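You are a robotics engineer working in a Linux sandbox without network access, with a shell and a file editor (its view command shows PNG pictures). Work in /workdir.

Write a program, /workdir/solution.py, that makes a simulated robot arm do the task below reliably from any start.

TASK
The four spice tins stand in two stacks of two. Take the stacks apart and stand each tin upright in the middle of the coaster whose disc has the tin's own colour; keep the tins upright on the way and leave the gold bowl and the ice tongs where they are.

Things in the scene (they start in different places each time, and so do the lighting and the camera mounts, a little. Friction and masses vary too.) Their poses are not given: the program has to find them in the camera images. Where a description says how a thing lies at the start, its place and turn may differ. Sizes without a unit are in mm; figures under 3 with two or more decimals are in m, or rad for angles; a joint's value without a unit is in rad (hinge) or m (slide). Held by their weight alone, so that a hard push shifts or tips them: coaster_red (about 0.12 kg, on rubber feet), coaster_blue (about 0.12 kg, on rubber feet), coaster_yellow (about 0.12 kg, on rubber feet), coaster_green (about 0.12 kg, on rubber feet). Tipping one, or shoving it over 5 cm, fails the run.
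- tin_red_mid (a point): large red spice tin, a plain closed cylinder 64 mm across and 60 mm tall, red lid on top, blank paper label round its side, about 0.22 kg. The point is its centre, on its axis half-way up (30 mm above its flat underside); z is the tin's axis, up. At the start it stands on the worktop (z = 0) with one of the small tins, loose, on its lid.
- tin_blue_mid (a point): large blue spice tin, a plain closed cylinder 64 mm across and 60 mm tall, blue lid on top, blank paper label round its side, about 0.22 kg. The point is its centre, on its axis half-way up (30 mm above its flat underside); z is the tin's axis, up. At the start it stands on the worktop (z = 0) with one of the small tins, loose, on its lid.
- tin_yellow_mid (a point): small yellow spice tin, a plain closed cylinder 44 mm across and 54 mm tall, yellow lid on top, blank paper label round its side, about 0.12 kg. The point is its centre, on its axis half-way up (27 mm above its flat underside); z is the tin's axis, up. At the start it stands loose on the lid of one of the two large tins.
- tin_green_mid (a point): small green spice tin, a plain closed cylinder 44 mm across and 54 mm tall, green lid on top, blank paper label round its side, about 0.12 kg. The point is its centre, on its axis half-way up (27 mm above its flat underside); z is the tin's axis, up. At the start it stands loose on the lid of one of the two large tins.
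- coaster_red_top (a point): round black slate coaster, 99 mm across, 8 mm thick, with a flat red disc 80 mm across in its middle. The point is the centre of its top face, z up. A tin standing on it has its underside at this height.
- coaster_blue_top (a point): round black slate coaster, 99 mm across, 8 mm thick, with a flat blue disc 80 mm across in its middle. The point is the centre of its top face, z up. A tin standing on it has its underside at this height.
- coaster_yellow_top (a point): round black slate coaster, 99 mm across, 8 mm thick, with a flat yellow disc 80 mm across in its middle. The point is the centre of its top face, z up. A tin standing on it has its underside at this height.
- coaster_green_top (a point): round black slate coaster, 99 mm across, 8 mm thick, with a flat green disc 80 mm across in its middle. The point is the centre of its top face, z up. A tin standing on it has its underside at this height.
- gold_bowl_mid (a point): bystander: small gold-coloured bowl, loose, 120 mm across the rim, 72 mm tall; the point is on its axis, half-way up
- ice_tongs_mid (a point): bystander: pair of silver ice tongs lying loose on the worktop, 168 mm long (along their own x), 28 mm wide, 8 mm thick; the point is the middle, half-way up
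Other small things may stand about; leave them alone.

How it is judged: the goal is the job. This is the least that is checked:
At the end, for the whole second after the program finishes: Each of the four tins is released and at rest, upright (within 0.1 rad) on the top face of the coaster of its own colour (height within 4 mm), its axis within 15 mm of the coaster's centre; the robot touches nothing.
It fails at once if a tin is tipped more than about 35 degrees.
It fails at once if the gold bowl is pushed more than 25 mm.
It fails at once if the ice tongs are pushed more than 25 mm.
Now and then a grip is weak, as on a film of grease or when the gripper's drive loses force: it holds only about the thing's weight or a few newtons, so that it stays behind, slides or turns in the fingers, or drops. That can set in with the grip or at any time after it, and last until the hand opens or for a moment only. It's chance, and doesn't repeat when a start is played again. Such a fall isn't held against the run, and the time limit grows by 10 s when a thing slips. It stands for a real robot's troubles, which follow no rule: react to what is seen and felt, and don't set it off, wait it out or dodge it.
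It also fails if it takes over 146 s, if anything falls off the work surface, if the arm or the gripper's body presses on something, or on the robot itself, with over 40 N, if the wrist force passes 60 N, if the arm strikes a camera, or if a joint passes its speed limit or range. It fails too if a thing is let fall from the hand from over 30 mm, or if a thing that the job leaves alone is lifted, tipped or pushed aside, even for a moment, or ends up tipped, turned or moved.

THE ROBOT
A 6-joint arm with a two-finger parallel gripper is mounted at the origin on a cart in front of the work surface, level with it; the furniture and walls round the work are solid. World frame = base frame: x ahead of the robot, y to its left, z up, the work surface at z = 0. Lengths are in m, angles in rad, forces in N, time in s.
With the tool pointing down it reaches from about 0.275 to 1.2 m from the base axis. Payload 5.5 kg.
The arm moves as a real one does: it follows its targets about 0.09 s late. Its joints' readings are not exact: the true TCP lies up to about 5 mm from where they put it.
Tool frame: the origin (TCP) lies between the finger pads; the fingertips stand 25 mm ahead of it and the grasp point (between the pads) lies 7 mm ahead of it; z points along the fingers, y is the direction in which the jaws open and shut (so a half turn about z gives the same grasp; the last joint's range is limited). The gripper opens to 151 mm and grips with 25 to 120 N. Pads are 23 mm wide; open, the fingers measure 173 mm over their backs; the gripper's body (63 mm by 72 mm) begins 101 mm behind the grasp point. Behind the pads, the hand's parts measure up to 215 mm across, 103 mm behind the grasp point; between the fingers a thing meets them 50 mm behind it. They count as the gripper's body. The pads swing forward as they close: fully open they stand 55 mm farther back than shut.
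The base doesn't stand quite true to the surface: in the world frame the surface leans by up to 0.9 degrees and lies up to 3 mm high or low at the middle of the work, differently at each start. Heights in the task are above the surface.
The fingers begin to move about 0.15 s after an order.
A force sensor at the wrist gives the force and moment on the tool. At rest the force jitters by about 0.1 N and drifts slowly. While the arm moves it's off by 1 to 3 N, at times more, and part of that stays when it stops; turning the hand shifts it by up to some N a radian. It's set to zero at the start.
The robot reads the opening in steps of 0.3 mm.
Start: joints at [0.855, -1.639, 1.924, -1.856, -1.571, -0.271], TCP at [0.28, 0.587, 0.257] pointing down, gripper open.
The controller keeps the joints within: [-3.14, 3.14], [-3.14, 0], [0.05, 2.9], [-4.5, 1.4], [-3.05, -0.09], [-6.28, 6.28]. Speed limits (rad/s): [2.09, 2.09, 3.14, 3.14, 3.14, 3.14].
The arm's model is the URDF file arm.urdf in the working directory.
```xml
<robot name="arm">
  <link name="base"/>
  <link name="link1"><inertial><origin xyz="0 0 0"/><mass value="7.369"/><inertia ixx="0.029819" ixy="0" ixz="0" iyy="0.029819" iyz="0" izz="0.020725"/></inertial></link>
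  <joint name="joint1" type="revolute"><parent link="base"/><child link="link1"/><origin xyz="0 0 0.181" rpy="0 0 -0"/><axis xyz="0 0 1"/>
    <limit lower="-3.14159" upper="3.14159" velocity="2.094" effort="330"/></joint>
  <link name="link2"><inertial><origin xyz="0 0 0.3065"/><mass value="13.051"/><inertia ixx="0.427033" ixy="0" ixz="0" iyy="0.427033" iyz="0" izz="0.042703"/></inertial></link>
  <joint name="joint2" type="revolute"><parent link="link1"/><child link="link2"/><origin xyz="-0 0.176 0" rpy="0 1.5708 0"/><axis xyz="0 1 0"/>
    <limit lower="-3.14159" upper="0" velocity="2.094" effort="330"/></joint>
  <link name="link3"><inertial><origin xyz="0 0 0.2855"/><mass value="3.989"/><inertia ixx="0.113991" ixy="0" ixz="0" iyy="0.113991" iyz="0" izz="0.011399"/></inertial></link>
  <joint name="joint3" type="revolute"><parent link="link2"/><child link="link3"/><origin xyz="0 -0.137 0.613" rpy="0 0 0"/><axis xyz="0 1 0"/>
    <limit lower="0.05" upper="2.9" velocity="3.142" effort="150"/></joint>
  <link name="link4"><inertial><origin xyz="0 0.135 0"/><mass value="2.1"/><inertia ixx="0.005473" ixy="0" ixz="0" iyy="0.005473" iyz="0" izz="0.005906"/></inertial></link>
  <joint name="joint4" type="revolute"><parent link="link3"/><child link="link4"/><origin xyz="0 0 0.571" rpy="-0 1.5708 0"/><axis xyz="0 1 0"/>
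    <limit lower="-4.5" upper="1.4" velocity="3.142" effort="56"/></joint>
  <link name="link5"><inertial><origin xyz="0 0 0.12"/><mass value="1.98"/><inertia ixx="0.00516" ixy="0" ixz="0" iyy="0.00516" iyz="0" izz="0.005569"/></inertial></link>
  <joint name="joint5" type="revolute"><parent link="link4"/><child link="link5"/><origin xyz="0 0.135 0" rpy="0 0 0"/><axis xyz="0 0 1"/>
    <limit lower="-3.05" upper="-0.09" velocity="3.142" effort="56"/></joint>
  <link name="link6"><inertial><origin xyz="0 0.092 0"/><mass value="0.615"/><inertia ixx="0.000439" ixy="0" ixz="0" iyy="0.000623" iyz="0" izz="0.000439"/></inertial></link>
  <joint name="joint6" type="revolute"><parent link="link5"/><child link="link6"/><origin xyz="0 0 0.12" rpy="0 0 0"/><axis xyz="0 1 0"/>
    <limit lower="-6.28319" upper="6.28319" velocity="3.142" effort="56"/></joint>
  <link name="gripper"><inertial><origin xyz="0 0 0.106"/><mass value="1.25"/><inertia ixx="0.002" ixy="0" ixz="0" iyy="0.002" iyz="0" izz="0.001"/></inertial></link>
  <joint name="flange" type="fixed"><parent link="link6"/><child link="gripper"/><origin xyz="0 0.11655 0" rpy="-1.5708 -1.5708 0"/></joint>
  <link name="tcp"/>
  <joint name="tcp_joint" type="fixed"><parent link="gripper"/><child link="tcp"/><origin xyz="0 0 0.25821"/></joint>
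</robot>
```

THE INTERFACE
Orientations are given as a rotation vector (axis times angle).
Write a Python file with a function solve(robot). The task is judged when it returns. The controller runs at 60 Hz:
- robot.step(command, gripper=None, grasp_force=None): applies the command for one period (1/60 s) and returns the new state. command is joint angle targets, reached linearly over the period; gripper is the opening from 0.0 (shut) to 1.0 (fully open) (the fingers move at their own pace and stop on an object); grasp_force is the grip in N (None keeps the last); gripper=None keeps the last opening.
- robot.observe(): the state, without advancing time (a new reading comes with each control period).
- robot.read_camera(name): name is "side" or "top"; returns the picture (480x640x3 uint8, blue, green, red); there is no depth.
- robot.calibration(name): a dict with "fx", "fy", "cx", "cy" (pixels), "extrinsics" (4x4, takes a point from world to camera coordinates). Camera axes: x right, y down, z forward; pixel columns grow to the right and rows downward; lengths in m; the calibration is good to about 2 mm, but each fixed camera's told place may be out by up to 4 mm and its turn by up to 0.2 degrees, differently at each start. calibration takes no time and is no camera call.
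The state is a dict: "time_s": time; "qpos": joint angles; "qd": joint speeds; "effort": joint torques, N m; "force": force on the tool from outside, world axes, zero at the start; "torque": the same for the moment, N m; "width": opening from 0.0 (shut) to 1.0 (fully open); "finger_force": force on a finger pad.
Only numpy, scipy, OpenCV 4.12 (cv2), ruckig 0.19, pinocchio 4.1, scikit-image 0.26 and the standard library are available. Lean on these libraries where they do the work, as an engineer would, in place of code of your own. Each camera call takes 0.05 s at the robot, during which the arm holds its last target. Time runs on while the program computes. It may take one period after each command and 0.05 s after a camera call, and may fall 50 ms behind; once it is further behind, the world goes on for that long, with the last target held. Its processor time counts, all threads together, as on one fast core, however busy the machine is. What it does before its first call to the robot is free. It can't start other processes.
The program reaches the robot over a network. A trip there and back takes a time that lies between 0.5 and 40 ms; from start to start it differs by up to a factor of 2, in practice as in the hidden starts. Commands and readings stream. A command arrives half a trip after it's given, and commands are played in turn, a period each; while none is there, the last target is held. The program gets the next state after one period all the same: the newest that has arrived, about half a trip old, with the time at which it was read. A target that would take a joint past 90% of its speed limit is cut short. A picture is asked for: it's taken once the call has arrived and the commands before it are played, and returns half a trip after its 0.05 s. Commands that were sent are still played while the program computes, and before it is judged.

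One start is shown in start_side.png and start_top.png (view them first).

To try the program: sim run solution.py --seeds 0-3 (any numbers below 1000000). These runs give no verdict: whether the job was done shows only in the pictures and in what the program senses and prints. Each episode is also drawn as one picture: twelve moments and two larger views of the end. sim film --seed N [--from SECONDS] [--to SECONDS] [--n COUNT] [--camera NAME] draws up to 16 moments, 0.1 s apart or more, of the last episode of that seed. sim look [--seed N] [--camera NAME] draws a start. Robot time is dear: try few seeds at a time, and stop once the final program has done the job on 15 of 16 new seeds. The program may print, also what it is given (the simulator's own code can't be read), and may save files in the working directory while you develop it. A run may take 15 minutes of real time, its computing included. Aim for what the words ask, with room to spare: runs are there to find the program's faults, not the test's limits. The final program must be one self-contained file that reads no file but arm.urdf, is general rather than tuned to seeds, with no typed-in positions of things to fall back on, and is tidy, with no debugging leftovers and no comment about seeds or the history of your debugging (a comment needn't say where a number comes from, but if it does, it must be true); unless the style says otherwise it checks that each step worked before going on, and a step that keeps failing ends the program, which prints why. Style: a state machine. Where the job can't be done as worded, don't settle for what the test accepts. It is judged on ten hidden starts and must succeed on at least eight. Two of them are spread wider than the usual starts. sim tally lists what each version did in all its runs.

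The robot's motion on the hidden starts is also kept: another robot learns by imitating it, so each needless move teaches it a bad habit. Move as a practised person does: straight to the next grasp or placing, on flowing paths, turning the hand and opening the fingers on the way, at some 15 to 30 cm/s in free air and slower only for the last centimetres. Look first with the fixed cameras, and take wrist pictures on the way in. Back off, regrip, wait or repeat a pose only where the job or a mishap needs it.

View /workdir/start_side.png

View /workdir/start_top.png

```bash
cd /workdir; ls -la; sim --help; sim run --help; sim look --help; sim film --help; nproc; python3 -V
```

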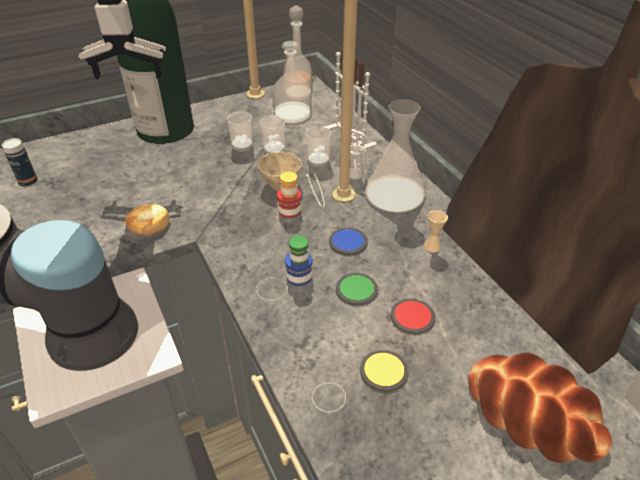

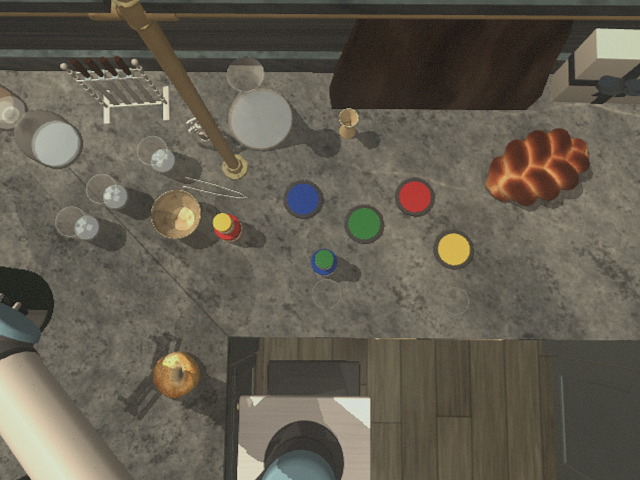

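```text
total 936
drwxr-xr-x  3 agent agent   4096 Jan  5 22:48 .
drwxr-xr-x 23 root  root    4096 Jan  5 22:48 ..
-rw-r--r--  1 agent agent   2863 Jan  1  1970 arm.urdf
drwxr-xr-x  2 agent agent   4096 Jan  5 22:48 pics
-rw-r--r--  1 agent agent 430846 Jan  1  1970 start_side.png
-rw-r--r--  1 agent agent 506386 Jan  1  1970 start_top.png
usage: sim [-h] {run,look,film,tally} ...

positional arguments:
  {run,look,film,tally}

options:
  -h, --help            show this help message and exit
usage: sim run [-h] [--seeds SEEDS] [--film] program

positional arguments:
  program

options:
  -h, --help     show this help message and exit
  --seeds SEEDS
  --film
usage: sim look [-h] [--seed SEED] [--camera CAMERA]

options:
  -h, --help       show this help message and exit
  --seed SEED
  --camera CAMERA
usage: sim film [-h] [--seed SEED] [--from START] [--to STOP] [--n N]
                [--camera CAMERA]

options:
  -h, --help       show this help message and exit
  --seed SEED
  --from START
  --to STOP
  --n N
  --camera CAMERA
4
Python 3.13.15
```

```bash
cd /workdir; for s in 1 2 3 4 5 6; do sim look --seed $s; done; ls -la pics; sim tally
```

```text
picture: /workdir/pics/look_1.png
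picture: /workdir/pics/look_2.png
picture: /workdir/pics/look_3.png
picture: /workdir/pics/look_4.png
picture: /workdir/pics/look_5.png
picture: /workdir/pics/look_6.png
total 2544
drwxr-xr-x 2 agent agent   4096 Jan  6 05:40 .
drwxr-xr-x 3 agent agent   4096 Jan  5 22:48 ..
-rw-r--r-- 1 agent agent 431012 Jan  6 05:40 look_1.png
-rw-r--r-- 1 agent agent 434016 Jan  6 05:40 look_2.png
-rw-r--r-- 1 agent agent 426169 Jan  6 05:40 look_3.png
-rw-r--r-- 1 agent agent 422361 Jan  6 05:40 look_4.png
-rw-r--r-- 1 agent agent 438292 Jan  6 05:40 look_5.png
-rw-r--r-- 1 agent agent 429716 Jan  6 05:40 look_6.png
no runs yet
```

```bash
cd /workdir; mkdir -p data; for s in $(seq 0 23); do for c in side top; do p=$(sim look --seed $s --camera $c | sed 's/picture: //'); cp $p data/look_${s}_$c.png; done; done; ls pics | head -20
python3 -c "
import cv2,numpy as np
for c in ['top','side']:
    im=[cv2.imread(f'data/look_{s}_{c}.png') for s in range(1,10)]
    print(im[0].shape)
    cv2.imwrite(f'm_{c}.png',np.vstack([np.hstack(im[i:i+3]) for i in (0,3,6)]))
"; sim tally
```

View /workdir/m_top.png

View /workdir/m_side.png

```text
look_1.png
look_10.png
look_11.png
look_12.png
look_13.png
look_14.png
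look_15.png
look_16.png
look_17.png
look_18.png
look_19.png
look_2.png
look_20.png
look_21.png
look_22.png
look_23.png
look_24.png
look_25.png
look_26.png
look_27.png
(480, 640, 3)
(480, 640, 3)
no runs yet
```

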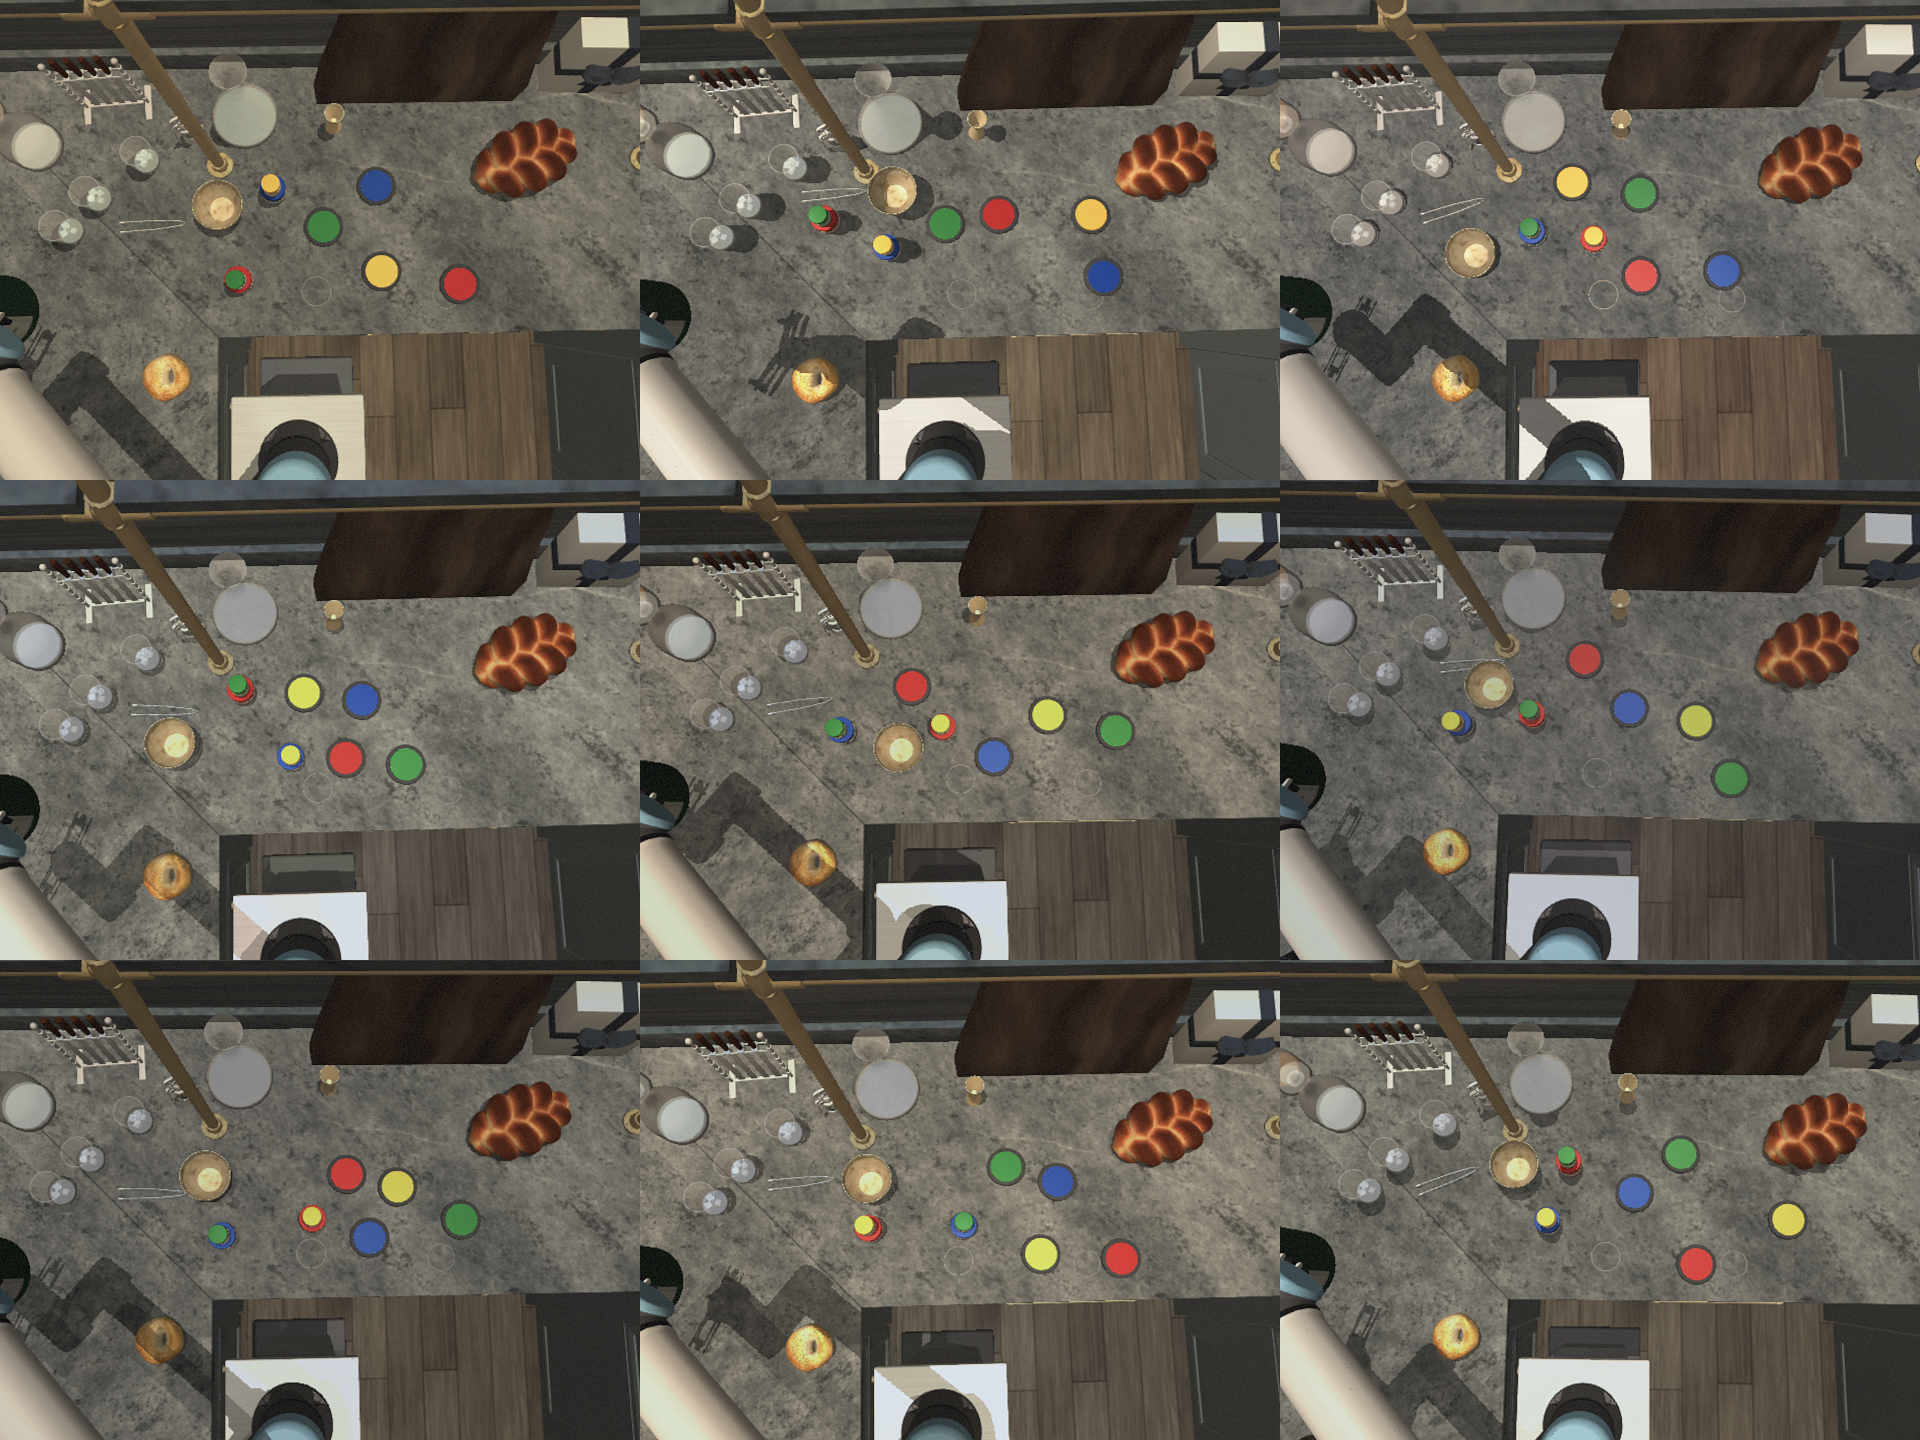

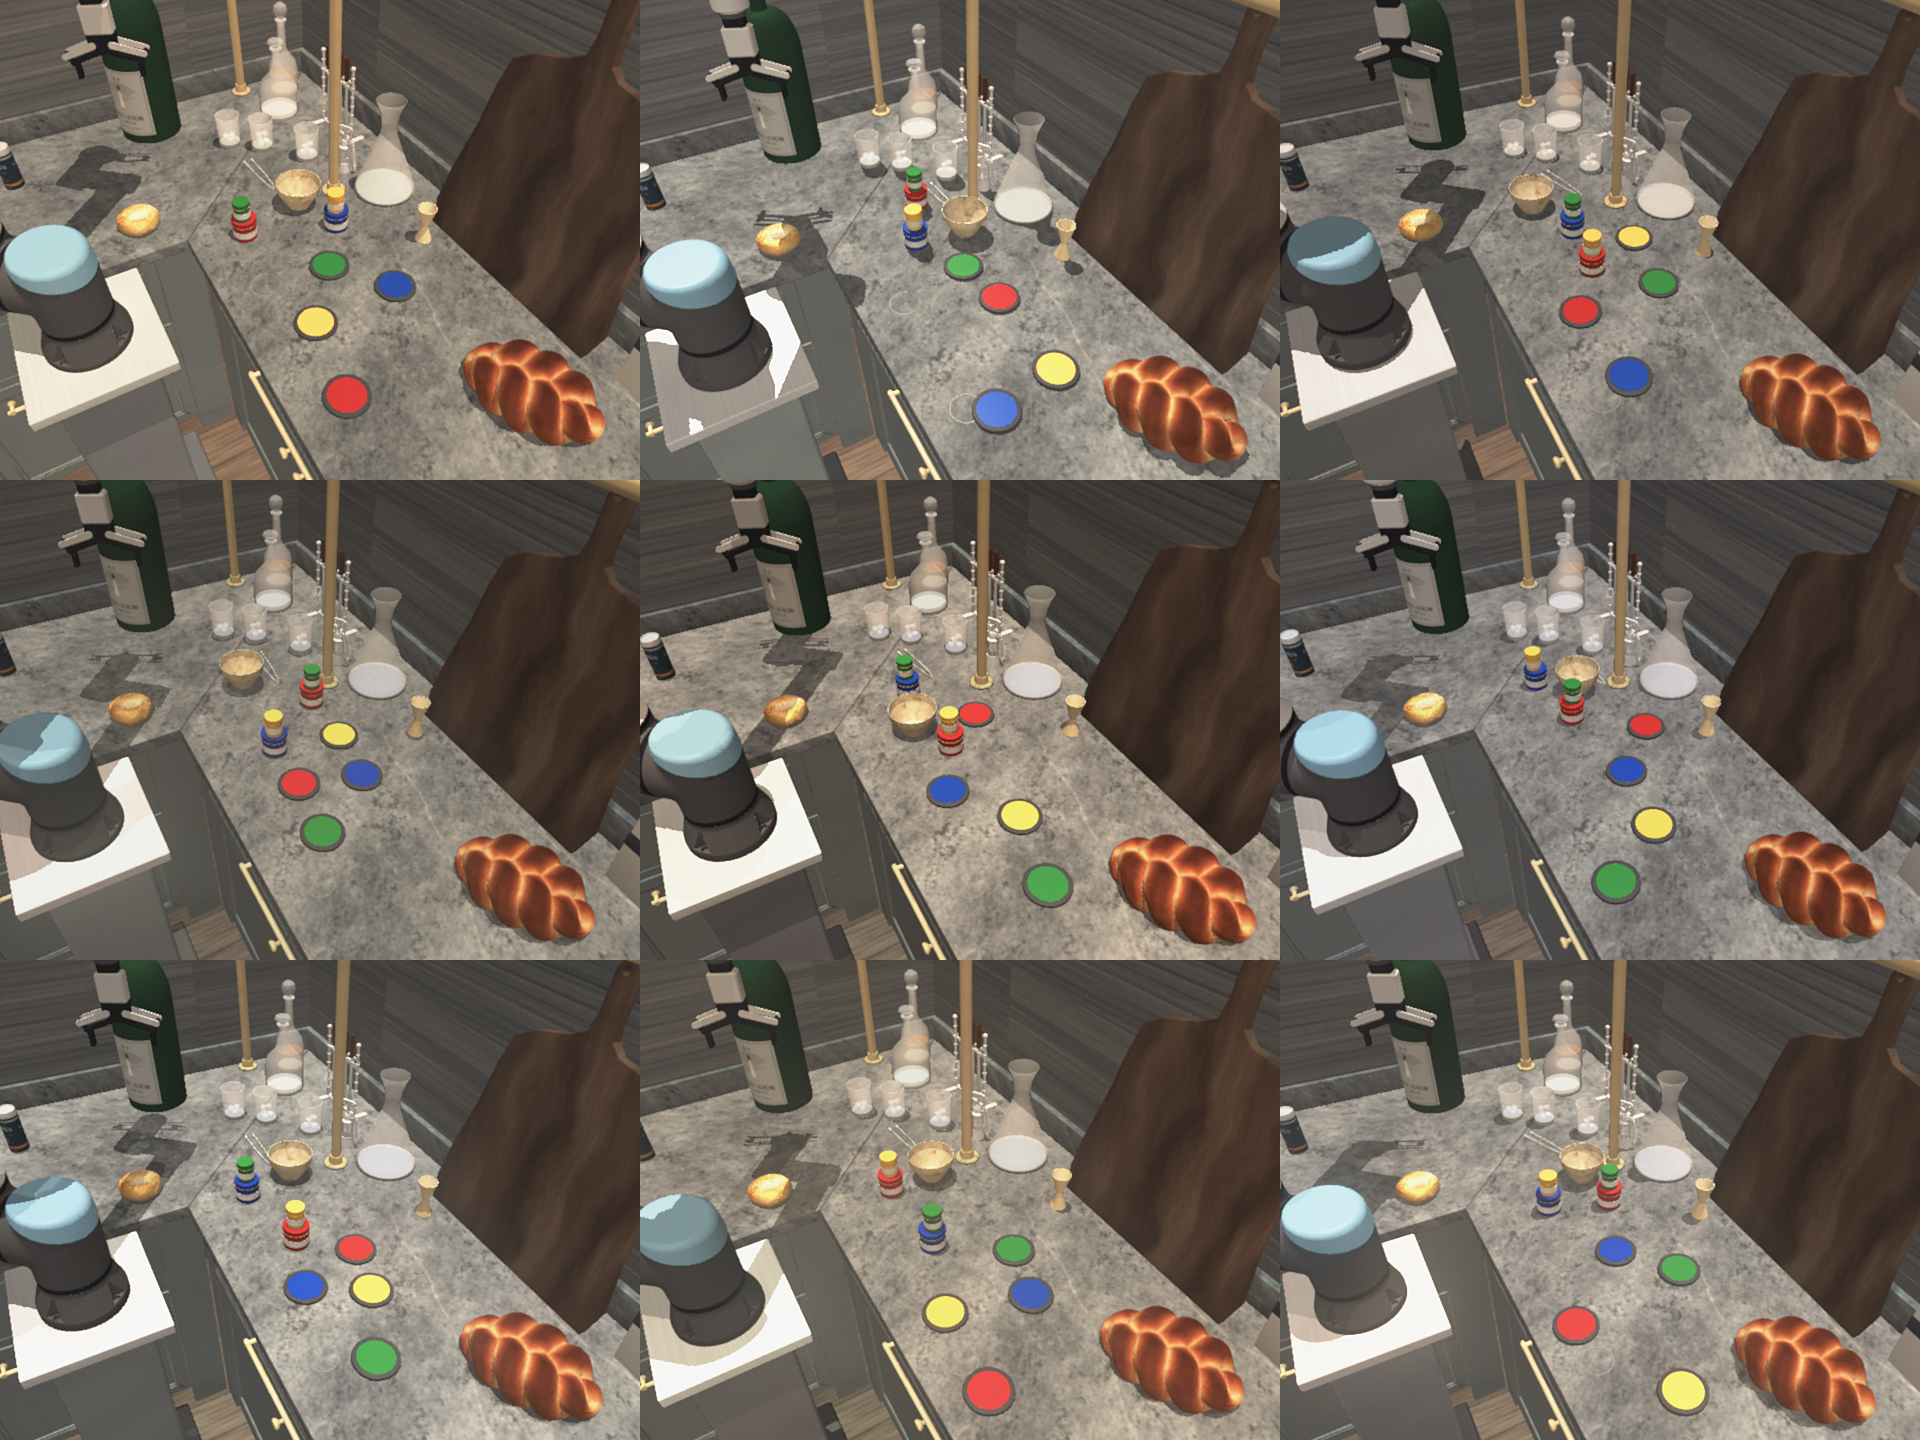

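```bash
cd /workdir; cat > capture.py <<'E'
import numpy as np, pickle, os, hashlib
def solve(robot):
    d={c:(robot.read_camera(c),robot.calibration(c)) for c in ('top','side')}
    h=hashlib.md5(np.array(d['top'][1]['extrinsics']).tobytes()).hexdigest()[:6]
    pickle.dump(d,open(f'data/cap_{h}.pkl','wb'))
    np.set_printoptions(precision=4,suppress=True)
    print(h)
    for c in d:
        k=d[c][1]; print(c,k['fx'],k['fy'],k['cx'],k['cy'],np.linalg.inv(k['extrinsics'])[:3,2:].T.ravel())
    print(robot.observe())
E
time sim run capture.py --seeds 0-9; ls data/*.pkl
python3 -c "
import cv2,numpy as np
im=[cv2.imread(f'data/look_{s}_top.png')[90:350,60:540] for s in range(8,24)]
cv2.imwrite(f'm_top.png',np.vstack([np.hstack(im[i:i+4]) for i in (0,4,8,12)]))
"
```

View /workdir/m_top.png

```text
seed 0: ran (1.43 s)
  peaks (forces smoothed over 0.04 s; joint_speed as a share of its limit): {'wrist_N': 0.03, 'joint_speed': 0.0}
  printed:
    33b747
    top 556.7329311025405 556.7329311025405 324.85349093396536 237.76324985568402 [ 0.149   0.0066 -0.9888  0.354  -0.0582  1.3841]
    side 569.2258995044149 569.2258995044149 320.13517608986535 252.91819377113598 [ 0.3621  0.6545 -0.6637  0.0584 -0.9345  0.955 ]
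    {'time_s': 0.125, 'qpos': array([ 0.855 , -1.6387,  1.9242, -1.8563, -1.5708, -0.271 ]), 'qd': array([-0.0004,  0.0003, -0.    ,  0.0001,  0.0006,  0.0002]), 'effort': array([ -0.041 , -40.923 , -47.0341,  -4.4768,  -0.002 ,  -0.0044]), 'force': array([ 0.0252, -0.0271,  0.0334]), 'torque': array([-0.0004,  0.0083, -0.0048]), 'finger_force': 0.0, 'width': 1.0001458885941645}
seed 1: ran (1.43 s)
  peaks (forces smoothed over 0.04 s; joint_speed as a share of its limit): {'wrist_N': 0.03, 'joint_speed': 0.0}
  printed:
    107d41
    top 556.7329311025405 556.7329311025405 324.85349093396536 237.76324985568402 [ 0.1124 -0.0088 -0.9936  0.373  -0.057   1.3804]
    side 569.2258995044149 569.2258995044149 320.13517608986535 252.91819377113598 [ 0.3374  0.6325 -0.6972  0.0879 -0.9205  0.9886]
    {'time_s': 0.125, 'qpos': array([ 0.855 , -1.6387,  1.9242, -1.8563, -1.5708, -0.271 ]), 'qd': array([ 0.0005, -0.0003,  0.0007,  0.0002,  0.0006,  0.0006]), 'effort': array([ -0.6668, -39.6463, -47.2697,  -4.5152,  -0.037 ,  -0.0073]), 'force': array([ 0.0338,  0.1748, -0.0609]), 'torque': array([-0.0027, -0.0027, -0.003 ]), 'finger_force': 0.0, 'width': 1.0001458885941645}
seed 2: ran (1.43 s)
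  peaks (forces smoothed over 0.04 s; joint_speed as a share of its limit): {'wrist_N': 0.04, 'joint_speed': 0.0}
  printed:
    c6f024
    top 556.7329311025405 556.7329311025405 324.85349093396536 237.76324985568402 [ 0.1469  0.0126 -0.9891  0.3367 -0.0793  1.4038]
    side 569.2258995044149 569.2258995044149 320.13517608986535 252.91819377113598 [ 0.3556  0.6668 -0.6549  0.0776 -0.9377  0.9662]
    {'time_s': 0.125, 'qpos': array([ 0.855 , -1.6387,  1.9242, -1.8563, -1.5708, -0.271 ]), 'qd': array([-0.0001, -0.0002,  0.0005,  0.0003, -0.0002, -0.0001]), 'effort': array([  0.1379, -41.1956, -47.0055,  -4.4838,  -0.0161,  -0.0045]), 'force': array([-0.0801,  0.0766,  0.1078]), 'torque': array([-0.0068,  0.0006, -0.0036]), 'finger_force': 0.0, 'width': 1.0001458885941645}
seed 3: ran (1.43 s)
  peaks (forces smoothed over 0.04 s; joint_speed as a share of its limit): {'wrist_N': 0.03, 'joint_speed': 0.0}
  printed:
    dc1963
    top 556.7329311025405 556.7329311025405 324.85349093396536 237.76324985568402 [ 0.1468  0.008  -0.9891  0.3351 -0.0713  1.3951]
    side 569.2258995044149 569.2258995044149 320.13517608986535 252.91819377113598 [ 0.3715  0.6508 -0.6621  0.0434 -0.9351  0.96  ]
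    {'time_s': 0.125, 'qpos': array([ 0.855 , -1.6387,  1.9242, -1.8563, -1.5708, -0.271 ]), 'qd': array([ 0.0002, -0.0002,  0.0002,  0.0001, -0.0001, -0.0006]), 'effort': array([  0.7807, -41.4821, -46.9329,  -4.4805,   0.0347,   0.0089]), 'force': array([-0.003 , -0.0045, -0.0795]), 'torque': array([-0.0046, -0.0008, -0.0054]), 'finger_force': 0.0, 'width': 1.0001458885941645}
seed 4: ran (1.43 s)
  peaks (forces smoothed over 0.04 s; joint_speed as a share of its limit): {'wrist_N': 0.03, 'joint_speed': 0.0}
  printed:
    f3702b
    top 556.7329311025405 556.7329311025405 324.85349093396536 237.76324985568402 [ 0.1424 -0.0117 -0.9897  0.3698 -0.056   1.3804]
    side 569.2258995044149 569.2258995044149 320.13517608986535 252.91819377113598 [ 0.362   0.6366 -0.681   0.0735 -0.9167  0.9923]
    {'time_s': 0.125, 'qpos': array([ 0.855 , -1.6387,  1.9242, -1.8563, -1.5708, -0.271 ]), 'qd': array([-0.0003,  0.    ,  0.0003, -0.0007,  0.0002, -0.0002]), 'effort': array([ -0.4941, -39.7535, -47.2773,  -4.5437,   0.0047,  -0.0217]), 'force': array([0.0796, 0.0909, 0.061 ]), 'torque': array([-0.0044, -0.0063, -0.0029]), 'finger_force': 0.0, 'width': 1.0001458885941645}
seed 5: ran (1.43 s)
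  peaks (forces smoothed over 0.04 s; joint_speed as a share of its limit): {'wrist_N': 0.05, 'joint_speed': 0.0}
  printed:
    b58369
    top 556.7329311025405 556.7329311025405 324.85349093396536 237.76324985568402 [ 0.156   0.0087 -0.9877  0.3318 -0.0772  1.4044]
    side 569.2258995044149 569.2258995044149 320.13517608986535 252.91819377113598 [ 0.3342  0.6734 -0.6594  0.088  -0.9437  0.9551]
    {'time_s': 0.125, 'qpos': array([ 0.855 , -1.6387,  1.9242, -1.8563, -1.5708, -0.271 ]), 'qd': array([-0.0001, -0.0014, -0.0006,  0.0005,  0.0006, -0.0004]), 'effort': array([ -0.0373, -41.178 , -47.0043,  -4.4462,  -0.029 ,   0.0092]), 'force': array([-0.0381, -0.0775,  0.0395]), 'torque': array([-0.0007,  0.0163,  0.0001]), 'finger_force': 0.0, 'width': 1.0001458885941645}
seed 6: ran (1.43 s)
  peaks (forces smoothed over 0.04 s; joint_speed as a share of its limit): {'wrist_N': 0.03, 'joint_speed': 0.0}
  printed:
    9c8050
    top 556.7329311025405 556.7329311025405 324.85349093396536 237.76324985568402 [ 0.1305  0.0083 -0.9914  0.3551 -0.082   1.4092]
    side 569.2258995044149 569.2258995044149 320.13517608986535 252.91819377113598 [ 0.3462  0.655  -0.6717  0.0723 -0.936   0.9872]
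    {'time_s': 0.125, 'qpos': array([ 0.855 , -1.6387,  1.9242, -1.8563, -1.5708, -0.271 ]), 'qd': array([-0.    , -0.0002, -0.    ,  0.0002,  0.0005, -0.0003]), 'effort': array([ -0.5656, -39.9592, -47.2001,  -4.5234,   0.0139,  -0.0212]), 'force': array([ 0.0748, -0.0126, -0.0319]), 'torque': array([-0.0039, -0.0017,  0.0048]), 'finger_force': 0.0, 'width': 1.0001458885941645}
seed 7: ran (1.42 s)
  peaks (forces smoothed over 0.04 s; joint_speed as a share of its limit): {'wrist_N': 0.03, 'joint_speed': 0.0}
  printed:
    cd8252
    top 556.7329311025405 556.7329311025405 324.85349093396536 237.76324985568402 [ 0.1373 -0.0152 -0.9904  0.348  -0.0649  1.3748]
    side 569.2258995044149 569.2258995044149 320.13517608986535 252.91819377113598 [ 0.3632  0.6718 -0.6456  0.0538 -0.9582  0.9397]
    {'time_s': 0.1167, 'qpos': array([ 0.855 , -1.6387,  1.9242, -1.8563, -1.5708, -0.271 ]), 'qd': array([ 0.0003,  0.0003, -0.0004,  0.0004,  0.    , -0.0007]), 'effort': array([  0.3443, -41.5363, -46.9157,  -4.4519,  -0.0109,  -0.0012]), 'force': array([-0.0063,  0.1135,  0.0551]), 'torque': array([-0.0037, -0.0106,  0.0036]), 'finger_force': 0.0, 'width': 1.0001458885941645}
seed 8: ran (1.43 s)
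  peaks (forces smoothed over 0.04 s; joint_speed as a share of its limit): {'wrist_N': 0.03, 'joint_speed': 0.0}
  printed:
    49dd32
    top 556.7329311025405 556.7329311025405 324.85349093396536 237.76324985568402 [ 0.1547 -0.0155 -0.9878  0.3376 -0.0499  1.396 ]
    side 569.2258995044149 569.2258995044149 320.13517608986535 252.91819377113598 [ 0.3513  0.6365 -0.6866  0.0923 -0.9161  0.9782]
    {'time_s': 0.125, 'qpos': array([ 0.855 , -1.6387,  1.9242, -1.8563, -1.5708, -0.271 ]), 'qd': array([-0.0001,  0.0005,  0.0004, -0.0006,  0.0014, -0.0003]), 'effort': array([ -0.2596, -40.023 , -47.2301,  -4.5009,  -0.008 ,  -0.0206]), 'force': array([-0.055 ,  0.0227,  0.1046]), 'torque': array([0.0033, 0.0081, 0.0139]), 'finger_force': 0.0, 'width': 1.0001458885941645}
seed 9: ran (1.43 s)
  peaks (forces smoothed over 0.04 s; joint_speed as a share of its limit): {'wrist_N': 0.03, 'joint_speed': 0.0}
  printed:
    a222ce
    top 556.7329311025405 556.7329311025405 324.85349093396536 237.76324985568402 [ 0.1492  0.0084 -0.9888  0.3419 -0.0575  1.4025]
    side 569.2258995044149 569.2258995044149 320.13517608986535 252.91819377113598 [ 0.3438  0.6594 -0.6686  0.0871 -0.9417  0.9756]
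    {'time_s': 0.125, 'qpos': array([ 0.855 , -1.6387,  1.9242, -1.8563, -1.5708, -0.271 ]), 'qd': array([-0.0007,  0.0001,  0.0004,  0.0008,  0.0002, -0.    ]), 'effort': array([ -0.5174, -39.5044, -47.3317,  -4.5465,   0.0051,   0.0013]), 'force': array([ 0.0688, -0.074 ,  0.034 ]), 'torque': array([-0.0103,  0.0073,  0.0051]), 'finger_force': 0.0, 'width': 1.0001458885941645}
10 run
data/cap_107d41.pkl
data/cap_33b747.pkl
data/cap_49dd32.pkl
data/cap_9c8050.pkl
data/cap_a222ce.pkl
data/cap_b58369.pkl
data/cap_c6f024.pkl
data/cap_cd8252.pkl
data/cap_dc1963.pkl
data/cap_f3702b.pkl

real	0m14.271s
user	0m0.028s
sys	0m0.008s
```

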